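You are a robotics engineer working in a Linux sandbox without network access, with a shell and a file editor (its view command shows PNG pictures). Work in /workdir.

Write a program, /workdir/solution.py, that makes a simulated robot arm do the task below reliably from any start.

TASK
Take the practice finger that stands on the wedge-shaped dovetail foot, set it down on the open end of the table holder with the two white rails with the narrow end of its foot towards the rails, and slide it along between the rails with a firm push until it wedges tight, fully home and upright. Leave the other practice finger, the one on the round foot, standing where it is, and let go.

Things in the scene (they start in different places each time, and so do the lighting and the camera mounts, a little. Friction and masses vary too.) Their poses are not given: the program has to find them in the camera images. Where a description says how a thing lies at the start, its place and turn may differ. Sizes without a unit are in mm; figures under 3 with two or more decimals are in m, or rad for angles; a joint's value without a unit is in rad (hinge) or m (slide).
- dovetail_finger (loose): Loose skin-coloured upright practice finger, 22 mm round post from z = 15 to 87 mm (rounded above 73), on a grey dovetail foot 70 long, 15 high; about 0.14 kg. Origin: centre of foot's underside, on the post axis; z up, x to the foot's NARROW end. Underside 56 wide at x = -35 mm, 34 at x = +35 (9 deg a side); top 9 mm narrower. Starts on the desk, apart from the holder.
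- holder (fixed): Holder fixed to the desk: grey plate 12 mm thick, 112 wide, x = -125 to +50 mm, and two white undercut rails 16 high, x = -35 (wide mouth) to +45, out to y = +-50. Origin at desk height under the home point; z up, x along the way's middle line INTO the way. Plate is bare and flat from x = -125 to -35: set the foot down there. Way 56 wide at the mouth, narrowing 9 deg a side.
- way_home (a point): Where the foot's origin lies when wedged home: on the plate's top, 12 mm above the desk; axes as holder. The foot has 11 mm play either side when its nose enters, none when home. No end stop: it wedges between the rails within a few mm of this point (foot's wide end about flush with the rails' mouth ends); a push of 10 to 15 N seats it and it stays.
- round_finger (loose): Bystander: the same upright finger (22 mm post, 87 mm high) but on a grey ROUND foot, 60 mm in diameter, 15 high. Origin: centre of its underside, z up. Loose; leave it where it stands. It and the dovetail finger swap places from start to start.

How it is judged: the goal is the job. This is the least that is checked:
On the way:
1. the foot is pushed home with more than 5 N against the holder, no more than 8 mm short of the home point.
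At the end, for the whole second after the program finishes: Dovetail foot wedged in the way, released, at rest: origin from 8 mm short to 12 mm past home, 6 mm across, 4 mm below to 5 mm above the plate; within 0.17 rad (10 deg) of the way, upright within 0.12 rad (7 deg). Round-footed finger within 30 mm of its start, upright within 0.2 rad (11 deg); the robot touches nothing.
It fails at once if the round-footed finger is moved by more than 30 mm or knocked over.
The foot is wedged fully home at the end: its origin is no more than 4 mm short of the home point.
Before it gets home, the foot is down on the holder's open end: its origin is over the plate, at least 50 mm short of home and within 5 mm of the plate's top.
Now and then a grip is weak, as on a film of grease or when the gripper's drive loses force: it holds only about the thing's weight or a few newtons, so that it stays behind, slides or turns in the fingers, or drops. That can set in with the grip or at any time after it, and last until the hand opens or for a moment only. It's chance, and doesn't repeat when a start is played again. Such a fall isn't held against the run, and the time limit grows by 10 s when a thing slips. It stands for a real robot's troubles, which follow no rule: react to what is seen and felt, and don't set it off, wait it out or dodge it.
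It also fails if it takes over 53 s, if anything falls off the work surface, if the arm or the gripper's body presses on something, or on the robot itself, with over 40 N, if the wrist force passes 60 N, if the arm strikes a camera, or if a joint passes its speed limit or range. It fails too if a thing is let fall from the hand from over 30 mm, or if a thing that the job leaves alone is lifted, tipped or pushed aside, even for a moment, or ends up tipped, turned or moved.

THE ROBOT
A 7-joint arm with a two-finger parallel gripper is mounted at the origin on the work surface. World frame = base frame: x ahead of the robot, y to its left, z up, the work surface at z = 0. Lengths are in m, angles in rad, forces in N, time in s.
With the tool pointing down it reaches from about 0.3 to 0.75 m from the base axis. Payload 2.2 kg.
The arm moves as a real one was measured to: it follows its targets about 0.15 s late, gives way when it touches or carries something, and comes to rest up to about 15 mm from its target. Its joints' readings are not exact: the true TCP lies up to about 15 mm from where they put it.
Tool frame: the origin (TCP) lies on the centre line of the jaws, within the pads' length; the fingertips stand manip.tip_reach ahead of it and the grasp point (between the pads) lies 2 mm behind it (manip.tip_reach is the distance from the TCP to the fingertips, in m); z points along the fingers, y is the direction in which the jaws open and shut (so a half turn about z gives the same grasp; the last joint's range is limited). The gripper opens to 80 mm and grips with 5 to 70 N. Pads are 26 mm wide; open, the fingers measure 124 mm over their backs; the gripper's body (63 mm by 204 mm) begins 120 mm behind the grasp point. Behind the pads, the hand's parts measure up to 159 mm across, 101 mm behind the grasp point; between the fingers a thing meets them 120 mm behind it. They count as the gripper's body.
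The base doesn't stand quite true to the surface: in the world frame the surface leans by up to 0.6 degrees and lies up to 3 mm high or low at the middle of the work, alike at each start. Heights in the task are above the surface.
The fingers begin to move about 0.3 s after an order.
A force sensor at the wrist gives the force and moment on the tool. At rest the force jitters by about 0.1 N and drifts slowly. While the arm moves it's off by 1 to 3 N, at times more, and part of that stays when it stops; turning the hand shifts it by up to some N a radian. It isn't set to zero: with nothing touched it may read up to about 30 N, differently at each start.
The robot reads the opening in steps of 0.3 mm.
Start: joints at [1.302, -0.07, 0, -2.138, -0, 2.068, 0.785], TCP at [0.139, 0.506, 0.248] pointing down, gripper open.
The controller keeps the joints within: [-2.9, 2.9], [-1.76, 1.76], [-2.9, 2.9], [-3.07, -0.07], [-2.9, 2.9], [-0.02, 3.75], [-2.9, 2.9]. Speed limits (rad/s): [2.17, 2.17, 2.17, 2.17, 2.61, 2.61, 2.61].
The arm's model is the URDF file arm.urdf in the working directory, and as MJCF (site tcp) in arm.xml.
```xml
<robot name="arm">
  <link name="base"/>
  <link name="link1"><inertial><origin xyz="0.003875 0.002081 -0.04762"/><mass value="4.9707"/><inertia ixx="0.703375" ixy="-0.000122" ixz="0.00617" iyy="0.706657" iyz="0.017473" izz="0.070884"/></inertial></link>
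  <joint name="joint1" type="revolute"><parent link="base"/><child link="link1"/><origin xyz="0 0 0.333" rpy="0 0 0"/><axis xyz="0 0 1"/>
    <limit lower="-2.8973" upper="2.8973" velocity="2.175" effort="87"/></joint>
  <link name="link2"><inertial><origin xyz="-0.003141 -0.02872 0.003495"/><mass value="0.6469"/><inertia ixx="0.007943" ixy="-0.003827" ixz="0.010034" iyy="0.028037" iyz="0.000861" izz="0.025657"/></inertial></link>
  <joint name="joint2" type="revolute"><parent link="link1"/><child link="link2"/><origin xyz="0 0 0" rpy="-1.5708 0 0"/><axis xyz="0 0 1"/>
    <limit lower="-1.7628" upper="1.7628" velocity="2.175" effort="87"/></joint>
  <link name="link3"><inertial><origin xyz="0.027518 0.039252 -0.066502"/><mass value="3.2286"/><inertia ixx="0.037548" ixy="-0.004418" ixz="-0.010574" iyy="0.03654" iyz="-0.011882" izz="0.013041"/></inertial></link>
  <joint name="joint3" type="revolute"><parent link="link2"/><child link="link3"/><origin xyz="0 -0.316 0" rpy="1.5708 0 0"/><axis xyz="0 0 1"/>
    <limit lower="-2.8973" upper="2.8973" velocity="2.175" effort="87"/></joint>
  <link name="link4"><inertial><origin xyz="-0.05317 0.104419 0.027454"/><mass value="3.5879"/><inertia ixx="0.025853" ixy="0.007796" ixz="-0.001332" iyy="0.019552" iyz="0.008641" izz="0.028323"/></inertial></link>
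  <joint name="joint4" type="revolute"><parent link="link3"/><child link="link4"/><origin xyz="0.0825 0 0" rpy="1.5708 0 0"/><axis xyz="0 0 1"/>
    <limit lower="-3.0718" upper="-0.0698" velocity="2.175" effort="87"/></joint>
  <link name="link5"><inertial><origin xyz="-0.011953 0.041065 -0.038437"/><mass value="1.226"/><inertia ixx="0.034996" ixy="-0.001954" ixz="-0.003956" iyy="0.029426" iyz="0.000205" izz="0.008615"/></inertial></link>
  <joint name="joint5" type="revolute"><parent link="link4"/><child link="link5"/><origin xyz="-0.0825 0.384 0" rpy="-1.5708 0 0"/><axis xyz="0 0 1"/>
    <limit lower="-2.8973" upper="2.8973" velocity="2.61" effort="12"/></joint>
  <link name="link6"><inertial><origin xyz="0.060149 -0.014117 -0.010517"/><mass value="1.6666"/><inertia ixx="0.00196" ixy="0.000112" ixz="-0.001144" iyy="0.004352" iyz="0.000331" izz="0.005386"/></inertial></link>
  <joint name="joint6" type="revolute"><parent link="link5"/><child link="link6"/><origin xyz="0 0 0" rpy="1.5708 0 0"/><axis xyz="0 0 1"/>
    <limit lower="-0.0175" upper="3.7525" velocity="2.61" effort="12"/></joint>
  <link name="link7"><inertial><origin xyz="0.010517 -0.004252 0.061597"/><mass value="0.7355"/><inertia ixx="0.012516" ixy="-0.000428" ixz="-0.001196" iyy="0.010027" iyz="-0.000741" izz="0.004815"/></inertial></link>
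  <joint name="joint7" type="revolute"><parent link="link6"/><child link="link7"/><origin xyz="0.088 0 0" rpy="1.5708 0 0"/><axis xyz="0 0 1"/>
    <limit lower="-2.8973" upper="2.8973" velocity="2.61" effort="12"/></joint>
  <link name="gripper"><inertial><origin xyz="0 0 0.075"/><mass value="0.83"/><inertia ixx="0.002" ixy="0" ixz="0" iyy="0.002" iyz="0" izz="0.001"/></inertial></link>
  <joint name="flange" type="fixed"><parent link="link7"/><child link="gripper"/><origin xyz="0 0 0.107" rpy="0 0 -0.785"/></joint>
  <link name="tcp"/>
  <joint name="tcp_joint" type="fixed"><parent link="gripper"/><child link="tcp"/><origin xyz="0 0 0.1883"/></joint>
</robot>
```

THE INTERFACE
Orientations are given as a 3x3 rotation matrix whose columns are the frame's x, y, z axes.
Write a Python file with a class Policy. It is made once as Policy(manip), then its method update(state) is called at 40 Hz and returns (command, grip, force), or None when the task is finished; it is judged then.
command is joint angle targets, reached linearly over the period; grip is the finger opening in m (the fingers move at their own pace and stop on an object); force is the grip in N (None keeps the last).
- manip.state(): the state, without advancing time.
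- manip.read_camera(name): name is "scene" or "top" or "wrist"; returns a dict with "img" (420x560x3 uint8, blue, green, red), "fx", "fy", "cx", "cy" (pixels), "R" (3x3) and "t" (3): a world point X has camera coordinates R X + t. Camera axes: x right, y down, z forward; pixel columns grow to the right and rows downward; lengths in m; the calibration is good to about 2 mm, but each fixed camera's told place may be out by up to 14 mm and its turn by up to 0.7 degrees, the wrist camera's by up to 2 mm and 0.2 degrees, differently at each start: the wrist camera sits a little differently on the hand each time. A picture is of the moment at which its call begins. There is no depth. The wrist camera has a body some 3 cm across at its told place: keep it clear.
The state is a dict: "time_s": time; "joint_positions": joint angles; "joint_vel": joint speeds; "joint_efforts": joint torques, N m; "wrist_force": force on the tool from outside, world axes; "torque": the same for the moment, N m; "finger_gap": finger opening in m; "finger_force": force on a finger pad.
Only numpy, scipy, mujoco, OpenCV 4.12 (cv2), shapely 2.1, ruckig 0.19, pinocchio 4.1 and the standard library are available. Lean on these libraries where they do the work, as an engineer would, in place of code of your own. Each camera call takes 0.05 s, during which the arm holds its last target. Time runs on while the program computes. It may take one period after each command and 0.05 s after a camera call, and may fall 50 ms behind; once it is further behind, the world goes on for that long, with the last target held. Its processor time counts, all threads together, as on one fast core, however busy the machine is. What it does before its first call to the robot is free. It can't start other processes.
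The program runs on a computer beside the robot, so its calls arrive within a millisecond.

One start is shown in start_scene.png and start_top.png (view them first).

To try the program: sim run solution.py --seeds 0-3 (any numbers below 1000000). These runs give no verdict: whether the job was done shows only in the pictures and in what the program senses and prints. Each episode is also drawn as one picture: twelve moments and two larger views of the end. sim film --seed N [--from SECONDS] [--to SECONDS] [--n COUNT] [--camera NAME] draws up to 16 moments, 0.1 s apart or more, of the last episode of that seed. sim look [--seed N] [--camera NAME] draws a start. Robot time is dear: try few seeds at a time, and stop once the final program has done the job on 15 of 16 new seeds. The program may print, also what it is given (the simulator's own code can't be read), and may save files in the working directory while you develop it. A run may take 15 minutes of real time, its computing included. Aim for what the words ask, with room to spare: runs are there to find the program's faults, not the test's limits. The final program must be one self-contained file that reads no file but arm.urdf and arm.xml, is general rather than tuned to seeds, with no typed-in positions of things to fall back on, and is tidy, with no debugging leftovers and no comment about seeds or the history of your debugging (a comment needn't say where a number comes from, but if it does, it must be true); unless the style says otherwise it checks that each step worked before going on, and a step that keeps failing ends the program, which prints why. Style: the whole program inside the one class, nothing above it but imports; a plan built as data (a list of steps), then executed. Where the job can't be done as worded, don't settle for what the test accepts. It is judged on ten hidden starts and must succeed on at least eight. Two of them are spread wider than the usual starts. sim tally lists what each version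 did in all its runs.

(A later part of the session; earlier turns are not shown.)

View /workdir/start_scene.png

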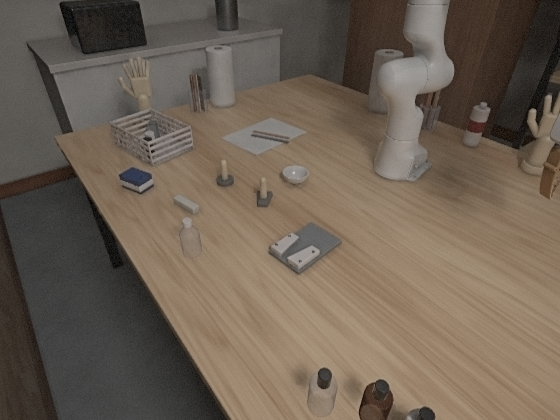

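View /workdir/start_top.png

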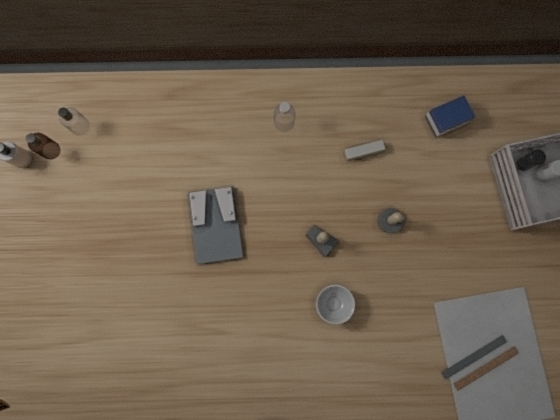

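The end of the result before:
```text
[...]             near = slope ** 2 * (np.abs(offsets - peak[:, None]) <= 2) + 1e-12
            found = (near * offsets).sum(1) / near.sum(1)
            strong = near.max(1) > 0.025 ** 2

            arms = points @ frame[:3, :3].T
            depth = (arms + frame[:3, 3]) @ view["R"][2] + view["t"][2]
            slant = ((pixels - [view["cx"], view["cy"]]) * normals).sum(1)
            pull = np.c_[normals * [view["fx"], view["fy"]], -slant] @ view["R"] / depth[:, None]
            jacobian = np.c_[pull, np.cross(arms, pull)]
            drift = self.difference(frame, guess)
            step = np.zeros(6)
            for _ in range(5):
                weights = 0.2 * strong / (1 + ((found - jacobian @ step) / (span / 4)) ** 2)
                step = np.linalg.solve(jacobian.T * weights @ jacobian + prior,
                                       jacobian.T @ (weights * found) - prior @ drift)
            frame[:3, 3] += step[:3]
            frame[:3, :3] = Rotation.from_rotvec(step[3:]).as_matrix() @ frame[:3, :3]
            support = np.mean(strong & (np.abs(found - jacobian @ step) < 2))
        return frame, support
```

```bash
cd /workdir && sed -n 285,605p solution.py
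```

```bash
cd /workdir && sim run solution.py --seeds 200-203
```

```text
        self.require(opened, "the jaws did not open")
        self.in_hand, self.touching, self.airborne = None, False, False
        rise = self.floor(self.pose) + self.PLATE_HEIGHT + self.LOOK_HEIGHT - self.pose[2]
        if rise > 0.02:
            yield from self.move(self.pose + np.r_[-rise * self.tool_frame(self.pose)[:3, 2], 0, 0, 0], speed=0.2)

    def check_seat(self):
        yield from self.settle(0.004)
        view = self.look()
        self.finger, support = self.fit(view, "dovetail", self.find_finger(view), tilt=0.03)
        seat = np.linalg.inv(self.holder) @ self.finger
        self.require(support > 0.4 and seat[2, 2] > np.cos(0.07), "the finger is not upright")
        short, before, self.shortfall = -seat[0, 3], self.shortfall, -seat[0, 3]
        # A wedge that stops at the same place under a second firm push is as far in as it goes.
        allowed = 0.0035 if abs(short - before) < 0.001 else 0.0028
        self.require(short < allowed and abs(seat[1, 3]) < 0.004, f"the foot is {1000 * short:.1f} mm short of home")
        print(f"{self.now:.1f} s: the foot is wedged, {1000 * seat[0, 3]:+.1f} mm from home.")

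    def back_off(self):
        """After a failure: put the finger down if it is in the air, open the jaws and rise."""
        if self.sighted is None:
            return
        try:
            if self.airborne:
                yield from self.put_down()
            yield from self.let_go()
        except self.StepFailed as why:
            print(f"{self.now:.1f} s: backing off was cut short: {why}")

    def put_down(self):
        """Lower the carried finger where it is, or a little aside if that is on the plate's edge."""
        yield from self.wait(0.2)
        if not self.holding():
            return
        spot = (self.tool() @ self.in_hand)[:3, 3]
        away = self.beyond_plate(spot)
        distance = np.linalg.norm(away)
        if 0 < distance < self.FOOT_RADIUS:
            aside = away / distance * (self.FOOT_RADIUS + 0.005 - distance)
            yield from self.move(self.pose + np.r_[aside, 0, 0, 0], speed=0.08)
            spot = spot + aside
        yield from self.lower(spot[2] - self.resting(spot)[2, 3], speed=0.025)

    # ------------------------------------------------------------------ where things are

    def floor(self, spot):
        """Height of the desk under a spot, as the arm's readings have it."""
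        return self.nearness(spot[None, :2], self.sighted)[0] @ (self.sighted[:, 2] - [self.PLATE_HEIGHT, 0])

    @staticmethod
    def nearness(points, anchors):
        weights = 1 / (np.linalg.norm(points[:, None] - anchors[:, :2], axis=2) ** 2 + 1e-6)
        return weights / weights.sum(1, keepdims=True)

    def beyond_plate(self, spot):
        """Vector from the nearest point of the plate to a spot; zero over the plate."""
        local = (spot - self.holder[:3, 3]) @ self.holder[:3, :2]
        return self.holder[:3, :2] @ (local - np.clip(local, [-0.125, -0.056], [0.05, 0.056]))

    def resting(self, spot, yaw=0.0):
        """Frame of a finger that stands at a spot, on the plate or on the desk."""
        normal, home = self.holder[:3, 2], self.holder[:3, 3]
        if self.beyond_plate(spot).any():
            height = self.floor(spot)
        else:
            height = home[2] - normal[:2] @ (spot[:2] - home[:2])
        # Most of the slope seen at the holder is the arm's own error, which turns with the base.
        normal = self.frame([0, 0, 0], self.bearing(spot) - self.bearing(home))[:3, :3] @ normal
        return self.frame([*spot[:2], height], yaw, [-normal[1], normal[0]])

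    def between_rails(self):
        x, y = self.foot_in_way()[:2, 3]
        return not self.airborne and -0.074 < x < 0.02 and abs(y) < 0.02

    def lined_up(self):
        foot = self.foot_in_way()
        return foot[0, 3] > -0.03 or (abs(foot[1, 3]) < 0.005 and abs(self.yaw_of(foot)) < 0.05)

    def corrected(self, points):
        """Places from the top view, shifted to agree with what the wrist camera saw."""
        return points + self.nearness(points, self.surveyed) @ (self.sighted - self.surveyed)[:, :2]

    def obstacles(self):
        return self.corrected(np.vstack([self.clutter, self.bystander[:2] + self.shapes["round"]["body"][0, :, :2]]))

    def foot_in_way(self):
        return np.linalg.inv(self.holder) @ self.tool() @ self.in_hand

    def refit_holder(self, view):
        holder, support = self.fit(view, "holder", self.holder, height=0.01, tilt=0.003)
        if support > 0.6:
            self.holder = holder

    def find_finger(self, view):
        """Frame of the dovetail finger, sought close to where it was last known and then further out."""
        last, yaw = self.finger[:3, 3], self.yaw_of(self.finger)
        if np.linalg.norm(self.beyond_plate(last)) < 0.06:
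            self.refit_holder(view)
        if self.handled:
            bystander = self.frame([*self.corrected(self.bystander[None, :2])[0], self.floor(self.bystander)])
            self.paint(view["hidden"], self.project(view, bystander, np.vstack(self.shapes["round"]["body"])), 1)
        for reach in (0.025, 0.1 if self.handled else 0.05):
            _, guess = self.search(view, "dovetail", self.turned(self.resting(last)), reach)
            score, guess = self.search(view, "dovetail", self.turned(self.resting(guess[:3, 3])), 0.012)
            spot = guess[:3, 3]
            if not self.beyond_plate(spot).any():
                guess, _ = self.fit(view, "dovetail", self.resting(spot, yaw))
                guess = max(self.turned(guess, 0.6, 0.015), key=lambda frame: self.shading_match(view, frame))
            elif not self.handled and self.search(view, "round", [guess], 0.012)[0] > max(score, 0.3):
                self.surveyed[1], self.bystander = self.bystander, self.surveyed[1].copy()
                self.sighted[1] = self.finger[:3, 3] = spot + self.surveyed[1] - self.bystander
                raise self.StepFailed("this is the round-footed finger")
            finger, support = self.fit(view, "dovetail", guess, height=0.004)
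            if support > 0.7:
                return finger
        raise self.StepFailed("no standing dovetail finger is in view")

    # ------------------------------------------------------------------ holding and carrying

    def choose_twist(self):
        """Put the camera over the foot's narrow end, as nearly as the wrist's range and the neighbours allow."""
        spot, yaw = self.finger[:3, 3], self.yaw_of(self.finger)
        obstacles = spatial.KDTree(self.obstacles())
        jaws = np.array([(x, y) for x in (-0.013, 0.013) for y in (-0.045, -0.03, 0.03, 0.045)])

        def cost(twist):
            strain = max(abs(self.wrist_turn(end[:3, 3], self.yaw_of(end) + twist))
                         for end in (self.finger, self.holder))
            room = obstacles.query(spot[:2] + jaws @ self.frame(spot, yaw + twist)[:2, :2].T)[0].min()
            return abs(twist) + 100 * max(strain - self.WRIST_RANGE, 0) + 300 * max(0.008 - room, 0)

        self.twist = min(np.linspace(-1.2, 1.2, 49), key=cost)

    def grasp_pose(self, rise):
        grasp = self.frame([0, 0, self.grasp_height + rise], self.twist) * [1, -1, -1, 1]
        return self.tool_pose(self.finger, np.linalg.inv(grasp))

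    def tool_pose(self, foot, in_hand):
        """The tool pose that puts the foot at a frame, given the foot's frame in the hand."""
        tool = foot @ np.linalg.inv(in_hand)
        upward = -tool[:3, 2]
        lean = np.array([-upward[1], upward[0]]) / np.sinc(np.arccos(min(upward[2], 1)) / np.pi)
        yaw = self.yaw_of(self.frame([0, 0, 0], 0, -lean) @ tool)
        return np.r_[tool[:3, 3], self.wrist_yaw(tool[:3, 3], yaw), lean]

    def holding(self):
        return abs(self.state["finger_gap"] - self.POST_WIDTH) < 0.008

    def check_jaws(self):
        self.require(self.holding(), "the post is not between the jaws")
        self.require(self.state["finger_force"] > 0.4 * self.GRIP_FORCE, "the grip is weak")

    def remember_grip(self, view):
        """Note which pixels show the foot's top and which the post; they stay put while the grip holds."""
        shape = self.shapes["dovetail"]
        top, post = np.zeros((2, *view["grey"].shape), np.uint8)
        self.paint(top, self.project(view, self.finger, shape["body"][1]), 1)
        self.paint(post, self.project(view, self.finger, shape["posts"][0]), 1)
        disc = cv2.getStructuringElement(cv2.MORPH_ELLIPSE, (5, 5))
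        self.grip_picture = [(cv2.erode(part & colour, disc) > 0) & (view["hidden"] == 0)
                             for part, colour in ((top, view["grey"] > 0.65), (post, view["grey"] < 0.35))]

    def check_grip(self):
        self.check_jaws()
        view = self.look()
        top, post = (view["grey"][part] for part in self.grip_picture)
        self.require(np.sum(top < 0.45) < 20 and np.sum(post > 0.6) < 120, "the finger slipped in the jaws")
        return view

    def route(self, goal):
        """Legs of a low path around everything on the desk, or over it all if there is no room."""
        cell, corner = 0.006, np.array([0.15, -0.72])
        grid = corner + cell * np.moveaxis(np.indices((120, 240)), 0, -1)

        def cells(points):
            return tuple(np.clip(np.int32(np.round((points - corner) / cell)), 1, np.array(grid.shape[:2]) - 2).T)

        free = np.ones(grid.shape[:2], bool)
        free[cells(self.obstacles())] = False
        local = (grid - self.holder[:2, 3]) @ self.holder[:2, :2]
        to_rails = np.linalg.norm(local - np.clip(local, [-0.035, -0.05], [0.045, 0.05]), axis=2) - self.FOOT_RADIUS
        radius = np.linalg.norm(grid, axis=2)
        # Room around the foot: to loose things, to the rails (fixed, so less is needed) and to the ends of reach.
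        room = np.min([ndimage.distance_transform_edt(free) * cell - self.FOOT_RADIUS, 0.02 + 2 * to_rails,
                       radius - 0.305, 0.79 - radius], axis=0)
        cost = 1 + (np.maximum(0.06 - room, 0) / 0.02) ** 4

        nodes = np.arange(cost.size).reshape(cost.shape)
        steps = np.array([(1, 0), (0, 1), (1, 1), (1, -1)])
        tails = np.tile(nodes[:-1, 1:-1].reshape(-1, 1), 4)
        heads = tails + steps @ [cost.shape[1], 1]
        lengths = (cost.flat[tails] + cost.flat[heads]) * np.linalg.norm(steps, axis=1)
        graph = sparse.csr_matrix((lengths.ravel(), (tails.ravel(), heads.ravel())), (cost.size, cost.size))
        chain, last = [nodes[cells(self.pose[:2])]], nodes[cells(goal[:2])]
        _, onward = sparse.csgraph.dijkstra(graph, directed=False, indices=last, return_predecessors=True)
        while chain[-1] != last:
            chain.append(onward[chain[-1]])
        points = np.vstack([self.pose[:2], grid.reshape(-1, 2)[chain[1:-1]], goal[:2]])
        padded = np.pad(points, ((16, 16), (0, 0)), "reflect", reflect_type="odd")
        points = ndimage.gaussian_filter1d(padded, 4, axis=0)[16:-16]
        room = room[cells(points)]

        # Turn where there is room for it, and be done before the plate's edge.
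        off_plate = [np.linalg.norm(self.beyond_plate(np.r_[point, 0])) > self.FOOT_RADIUS for point in points]
        pace = ndimage.gaussian_filter1d(np.clip(room / 0.02 - 0.5, 0, 1) * off_plate + 0.02, 2)
        path = np.linspace(self.pose, goal, len(points))
        path[:, :2] = points
        path[1:, 3] = self.pose[3] + (goal[3] - self.pose[3]) * np.cumsum(pace[1:]) / pace[1:].sum()
        if np.all(room >= np.minimum(0.012, np.maximum.accumulate(room) - 0.003)):
            return [path]
        up = np.array([0, 0, 0.11, 0, 0, 0])
        corners = np.array([self.pose, self.pose + up, goal + up, goal])
        return [corners[i:i + 2] for i in range(3)]

    # ------------------------------------------------------------------ motion

    @property
    def now(self):
        return self.state["time_s"]

    @staticmethod
    def frame(position, yaw=0.0, lean=(0.0, 0.0)):
        frame = np.eye(4)
        frame[:3, :3] = (Rotation.from_rotvec([*lean, 0]) * Rotation.from_rotvec([0, 0, yaw])).as_matrix()
        frame[:3, 3] = position
        return frame

    @staticmethod
    def difference(frame, other):
        """Shift and rotation vector, in world axes, that take `other` to `frame`."""
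        return np.r_[frame[:3, 3] - other[:3, 3], Rotation.from_matrix(frame[:3, :3] @ other[:3, :3].T).as_rotvec()]

    @staticmethod
    def bearing(spot):
        return np.arctan2(spot[1], spot[0])

    def yaw_of(self, frame):
        return self.bearing(frame[:, 0])

    def turned(self, frame, span=np.pi, step=np.pi / 18):
        return [frame @ self.frame([0, 0, 0], yaw) for yaw in np.arange(-span, span + 1e-6, step)]

    def tool_frame(self, pose):
        return self.frame(pose[:3], pose[3], pose[4:]) * [1, -1, -1, 1]

    def wrist_turn(self, spot, yaw):
        """How far the last joint is from the middle of its range when the tool has this yaw above a spot."""
        return (yaw - self.bearing(spot) - np.pi / 4 + np.pi) % (2 * np.pi) - np.pi

    def wrist_yaw(self, spot, yaw):
        """The yaw, give or take whole turns, that the last joint can reach above a spot."""
        return self.bearing(spot) + np.pi / 4 + np.clip(self.wrist_turn(spot, yaw), -2.8, 2.8)

    def forward(self, q):
        self.data.qpos[:] = q
        mujoco.mj_kinematics(self.model, self.data)
        mujoco.mj_comPos(self.model, self.data)
        frame = np.eye(4)
        frame[:3, :3], frame[:3, 3] = self.data.site_xmat[0].reshape(3, 3), self.data.site_xpos[0]
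        return frame

    def tool(self):
        return self.forward(self.state["joint_positions"])

    def jacobian(self, point):
        jacobian = np.zeros((6, 7))
        mujoco.mj_jac(self.model, self.data, jacobian[:3], jacobian[3:], np.array(point), self.model.nbody - 1)
        return jacobian

    def inverse(self, pose):
        """Joint angles for a tool pose, with the redundant third joint held still."""
        goal, q = self.tool_frame(pose), self.q_ref.copy()
        for _ in range(4):
            frame = self.forward(q)
            error = self.difference(goal, frame)
            jacobian = self.jacobian(frame[:3, 3])
            jacobian[:, 2] = 0
            q += jacobian.T @ np.linalg.solve(jacobian @ jacobian.T + 1e-4 * np.eye(6), error)
        return q

    def servo(self):
        """Joint targets that make the soft arm follow self.pose and exert self.wrench."""
        history = np.array(self.history)
        elapsed = max(self.now - history[-1, 0], self.PERIOD)
        q = self.inverse(self.pose)
        speed = (q - self.q_ref) / elapsed
        acceleration = np.clip((speed - self.q_speed) / elapsed, -4, 4)
        self.q_ref, self.q_speed = q, speed
        self.history = self.history[-8:] + [np.r_[self.now, q]]
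        error = np.zeros(7)
        if not self.touching:
            due = [np.interp(self.now - self.SERVO_DELAY, history[:, 0], angles) for angles in history.T[1:]]
            error = due - np.array(self.state["joint_positions"])
        self.trim = np.clip(self.trim + self.PERIOD * np.clip(6 * error, -0.04, 0.04), -0.05, 0.05)

        tool = self.forward(q)
        flange = self.jacobian(self.data.xpos[-1])
        foot = self.jacobian(tool[:3, 3] + tool[:3, 2] * self.grasp_height)
        stiffness = np.diag(self.JOINT_STIFFNESS) + flange.T * self.FLANGE_STIFFNESS @ flange
        damping = np.diag(self.JOINT_DAMPING) + flange.T * self.FLANGE_DAMPING @ flange
        inertial = np.zeros(7)
        mujoco.mj_crb(self.model, self.data)
        mujoco.mj_mulM(self.model, self.data, inertial, acceleration)
        torque = inertial + damping @ speed + self.JOINT_FRICTION * np.tanh(speed / 0.01) + foot.T @ self.wrench
        target = q + self.trim + 0.5 * error + np.linalg.solve(stiffness, torque)
        return np.clip(target, self.model.jnt_range[:, 0] + 0.03, self.model.jnt_range[:, 1] - 0.03)

    def move(self, goal, **how):
        yield from self.follow(np.array([self.pose, goal]), **how)

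    def follow(self, path, speed=0.35, guard=20.0, watch=False):
        """Run along tool poses; fail if the wrist force jumps by `guard` or, with `watch`, if the grip gives."""
        steps = np.diff(path, axis=0)
        turns = np.abs(steps[:, 3] - np.diff(self.bearing(path.T))) + 2 * np.linalg.norm(steps[:, 4:], axis=1)
        seconds = np.maximum(np.linalg.norm(steps[:, :3], axis=1) / speed, turns / (1.1 if watch else 1.6))
        marks = np.r_[0, np.cumsum(seconds + 1e-6)]
        request, timing = ruckig.InputParameter(1), ruckig.Trajectory(1)
        request.target_position = [marks[-1]]
        briskness = np.clip(0.45 / speed, 2.5, 6.0)
        request.max_velocity, request.max_acceleration, request.max_jerk = [1.0], [briskness], [2.5 * briskness ** 2]
        ruckig.Ruckig(1).calculate(request, timing)
```

```text
seed 200: ran (22.83 s, 1.11 s of it while the program computed)
  peaks (forces smoothed over 0.04 s; joint_speed as a share of its limit): {'wrist_N': 13.96, 'joint_speed': 0.33}
  printed:
    21.4 s: the foot is wedged, -1.6 mm from home.
seed 201: ran (25.98 s, 1.11 s of it while the program computed)
  peaks (forces smoothed over 0.04 s; joint_speed as a share of its limit): {'wrist_N': 13.93, 'joint_speed': 0.62}
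  printed:
    24.5 s: the foot is wedged, -1.4 mm from home.
seed 202: ran (25.59 s, 1.19 s of it while the program computed)
  peaks (forces smoothed over 0.04 s; joint_speed as a share of its limit): {'wrist_N': 13.9, 'joint_speed': 0.32}
  printed:
    24.1 s: the foot is wedged, -1.5 mm from home.
seed 203: ran (36.75 s, 1.27 s of it while the program computed)
  peaks (forces smoothed over 0.04 s; joint_speed as a share of its limit): {'wrist_N': 14.27, 'joint_speed': 0.63}
  printed:
    15.1 s: 'carry' failed: the finger slipped in the jaws
    35.3 s: the foot is wedged, -1.6 mm from home.
seed 200 drawn, picture: /workdir/pics/film_25_200.png
seed 201 drawn, picture: /workdir/pics/film_25_201.png
seed 202 drawn, picture: /workdir/pics/film_25_202.png
seed 203 drawn, picture: /workdir/pics/film_25_203.png
4 run
```

View /workdir/pics/film_25_203.png

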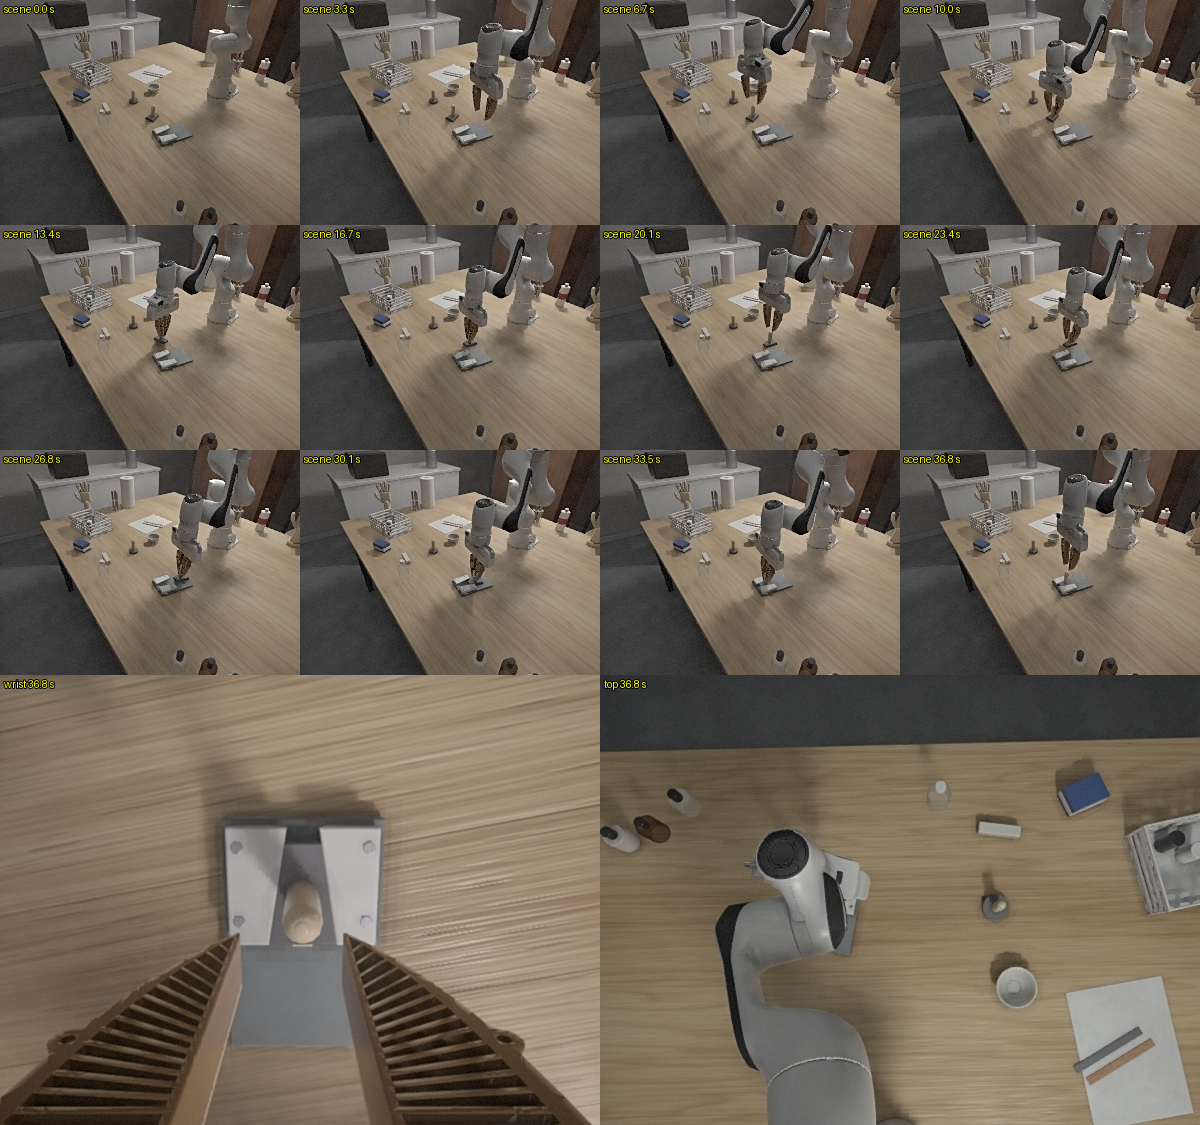

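```bash
cd /workdir && sim run solution.py --seeds 204-207; sim tally | tail -3
```

```text
seed 204: ran (23.12 s, 1.18 s of it while the program computed)
  peaks (forces smoothed over 0.04 s; joint_speed as a share of its limit): {'wrist_N': 14.15, 'joint_speed': 0.42}
  printed:
    21.7 s: the foot is wedged, -1.8 mm from home.
seed 205: ran (24.73 s, 1.08 s of it while the program computed)
  peaks (forces smoothed over 0.04 s; joint_speed as a share of its limit): {'wrist_N': 14.19, 'joint_speed': 0.62}
  printed:
    23.3 s: the foot is wedged, -1.4 mm from home.
seed 206: ran (24.98 s, 1.16 s of it while the program computed)
  peaks (forces smoothed over 0.04 s; joint_speed as a share of its limit): {'wrist_N': 13.84, 'joint_speed': 0.62}
  printed:
    23.5 s: the foot is wedged, -1.5 mm from home.
seed 207: ran (25.34 s, 1.07 s of it while the program computed)
  peaks (forces smoothed over 0.04 s; joint_speed as a share of its limit): {'wrist_N': 13.79, 'joint_speed': 0.35}
  printed:
    23.9 s: the foot is wedged, -2.0 mm from home.
seed 204 drawn, picture: /workdir/pics/film_29_204.png
seed 205 drawn, picture: /workdir/pics/film_29_205.png
seed 206 drawn, picture: /workdir/pics/film_29_206.png
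seed 207 drawn, picture: /workdir/pics/film_29_207.png
4 run
version 13, dev.py: 3 runs, on seeds 100-102; peak wrist force 14 N, highest fall 0 mm, largest shift of a thing to be left alone 0 mm
version 14, dev.py: 1 runs, on seeds 3; peak wrist force 14 N, highest fall 7 mm, largest shift of a thing to be left alone 0 mm
version 15, solution.py as it stands: 8 runs, on seeds 200-207; peak wrist force 14 N, highest fall 0 mm, largest shift of a thing to be left alone 0 mm
```

```bash
cd /workdir && sim run solution.py --seeds 208-211
```

```text
seed 208: ran (24.25 s, 1.05 s of it while the program computed)
  peaks (forces smoothed over 0.04 s; joint_speed as a share of its limit): {'wrist_N': 14.0, 'joint_speed': 0.64}
  printed:
    22.8 s: the foot is wedged, -1.4 mm from home.
seed 209: ran (27.56 s, 1.16 s of it while the program computed)
  peaks (forces smoothed over 0.04 s; joint_speed as a share of its limit): {'wrist_N': 14.39, 'joint_speed': 0.63}
  printed:
    26.1 s: the foot is wedged, -1.3 mm from home.
seed 210: ran (28.95 s, 1.2 s of it while the program computed)
  peaks (forces smoothed over 0.04 s; joint_speed as a share of its limit): {'wrist_N': 14.02, 'joint_speed': 0.65}
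  printed:
    27.5 s: the foot is wedged, -1.5 mm from home.
seed 211: ran (24.57 s, 1.14 s of it while the program computed)
  peaks (forces smoothed over 0.04 s; joint_speed as a share of its limit): {'wrist_N': 14.06, 'joint_speed': 0.63}
  printed:
    23.1 s: the foot is wedged, -1.5 mm from home.
seed 208 drawn, picture: /workdir/pics/film_33_208.png
seed 209 drawn, picture: /workdir/pics/film_33_209.png
seed 210 drawn, picture: /workdir/pics/film_33_210.png
seed 211 drawn, picture: /workdir/pics/film_33_211.png
4 run
```

```bash
cd /workdir && sim run solution.py --seeds 212-215; sim tally | tail -1
```

```text
seed 212: ran (23.38 s, 1.13 s of it while the program computed)
  peaks (forces smoothed over 0.04 s; joint_speed as a share of its limit): {'wrist_N': 14.03, 'joint_speed': 0.38}
  printed:
    21.9 s: the foot is wedged, -1.6 mm from home.
seed 213: ran (23.65 s, 1.2 s of it while the program computed)
  peaks (forces smoothed over 0.04 s; joint_speed as a share of its limit): {'wrist_N': 14.35, 'joint_speed': 0.42}
  printed:
    22.2 s: the foot is wedged, -1.8 mm from home.
seed 214: ran (23.89 s, 1.17 s of it while the program computed)
  peaks (forces smoothed over 0.04 s; joint_speed as a share of its limit): {'wrist_N': 14.06, 'joint_speed': 0.61}
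  printed:
    22.4 s: the foot is wedged, -1.3 mm from home.
seed 215: ran (22.84 s, 1.14 s of it while the program computed)
  peaks (forces smoothed over 0.04 s; joint_speed as a share of its limit): {'wrist_N': 14.16, 'joint_speed': 0.63}
  printed:
    21.4 s: the foot is wedged, -1.8 mm from home.
seed 212 drawn, picture: /workdir/pics/film_37_212.png
seed 213 drawn, picture: /workdir/pics/film_37_213.png
seed 214 drawn, picture: /workdir/pics/film_37_214.png
seed 215 drawn, picture: /workdir/pics/film_37_215.png
4 run
version 15, solution.py as it stands: 16 runs, on seeds 200-215; peak wrist force 14 N, highest fall 0 mm, largest shift of a thing to be left alone 0 mm
```

```bash
cd /workdir && python3 - <<'E'
import cv2,glob,numpy as np
W=[];T=[]
for s in range(200,216):
    im=cv2.imread(glob.glob(f'pics/film_*_{s}.png')[0])
    w=im[675+90:675+400,145:455].copy(); t=cv2.resize(im[675:,600:],(400,300),interpolation=cv2.INTER_AREA)
    for x in (w,t): cv2.putText(x,str(s),(5,40),0,0.7,(0,255,255),2)
    W.append(w);T.append(t)
g=lambda L:np.vstack([np.hstack(L[i:i+4]) for i in range(0,16,4)])
cv2.imwrite('ends_w.png',g(W));cv2.imwrite('ends_t.png',g(T))
E
```

View /workdir/ends_w.png

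View /workdir/ends_t.png

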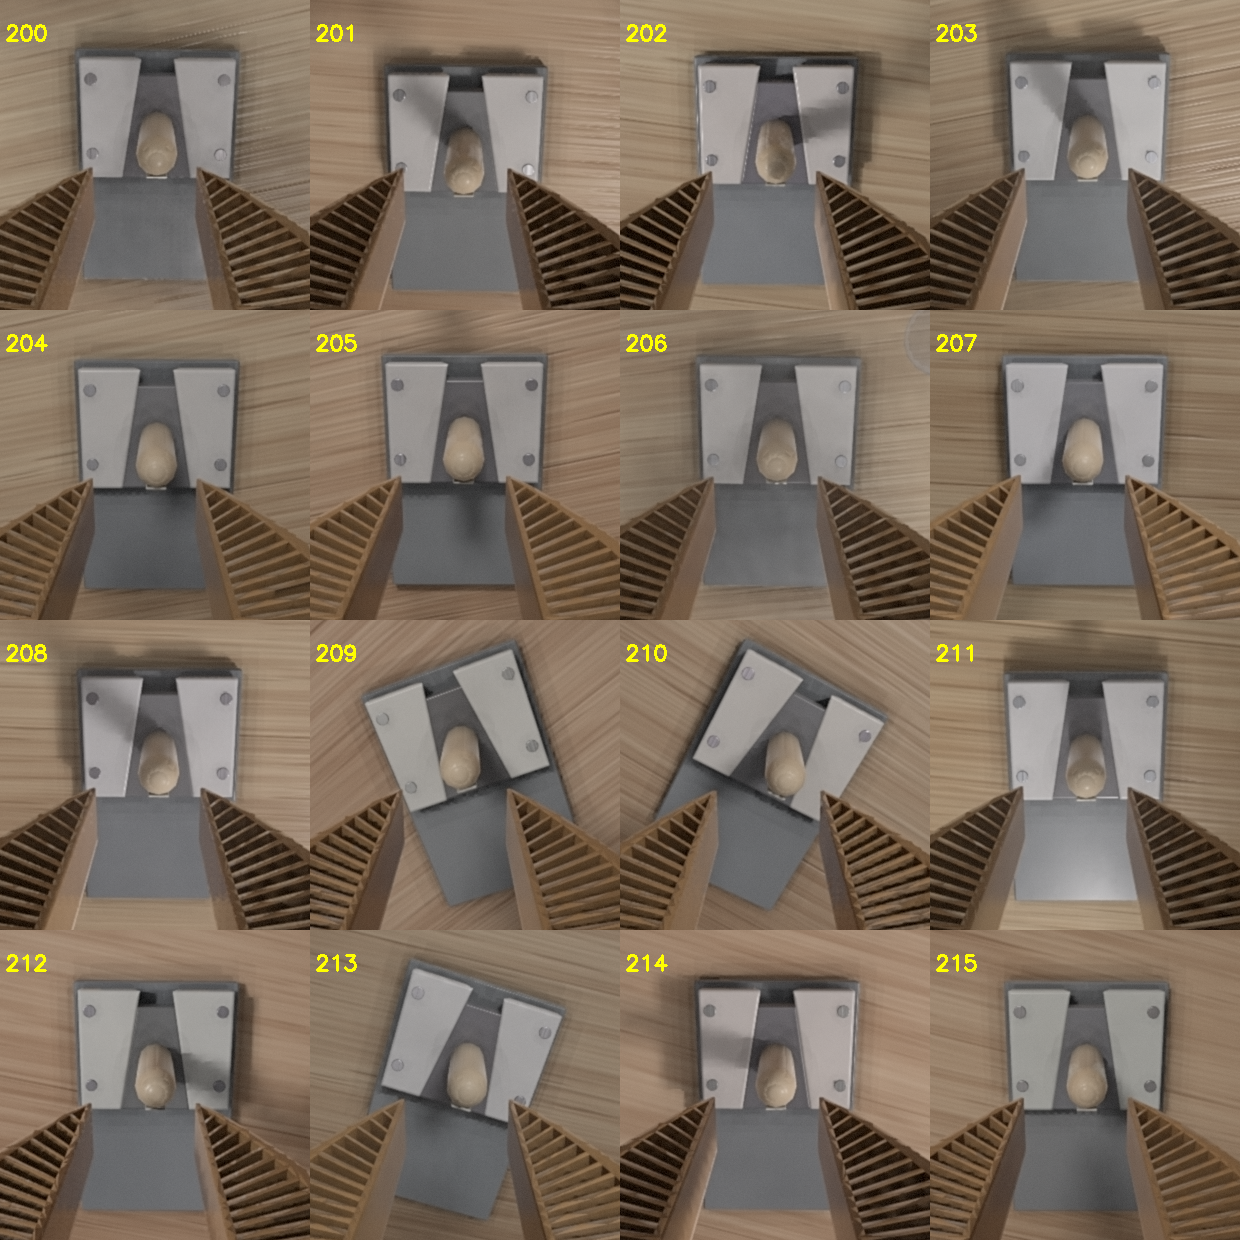

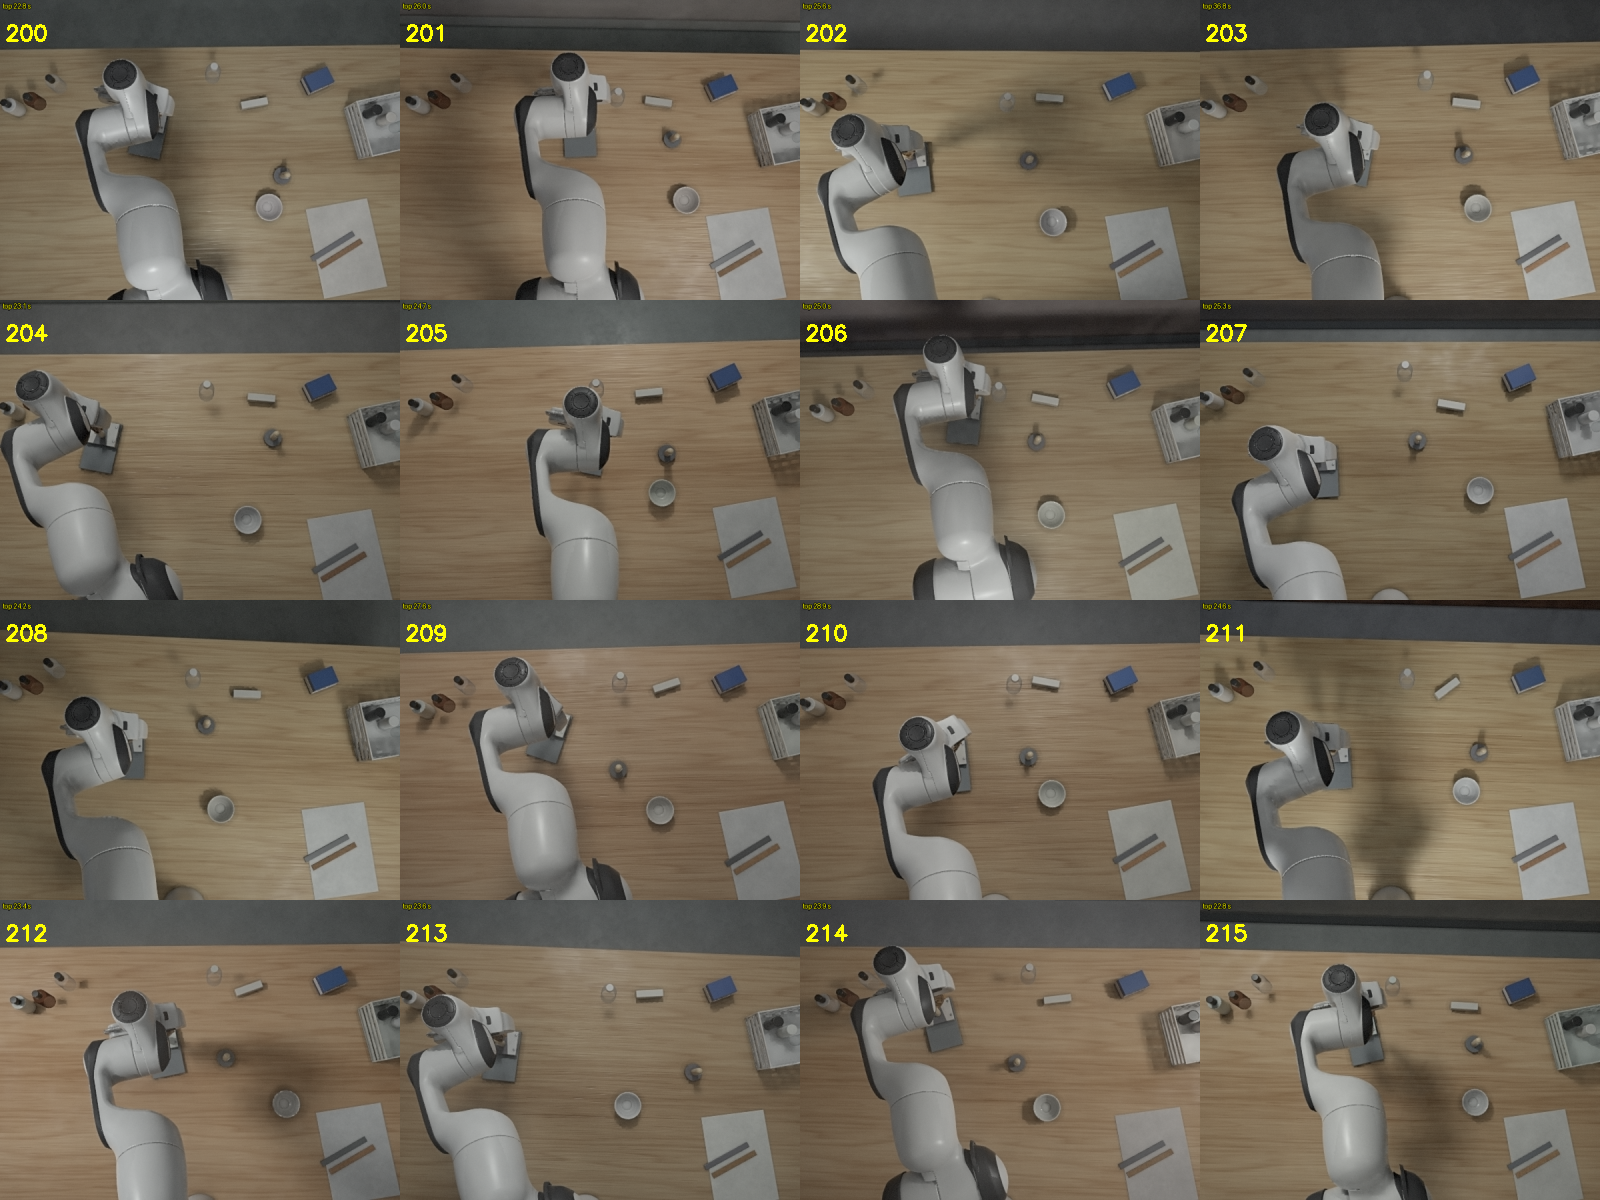

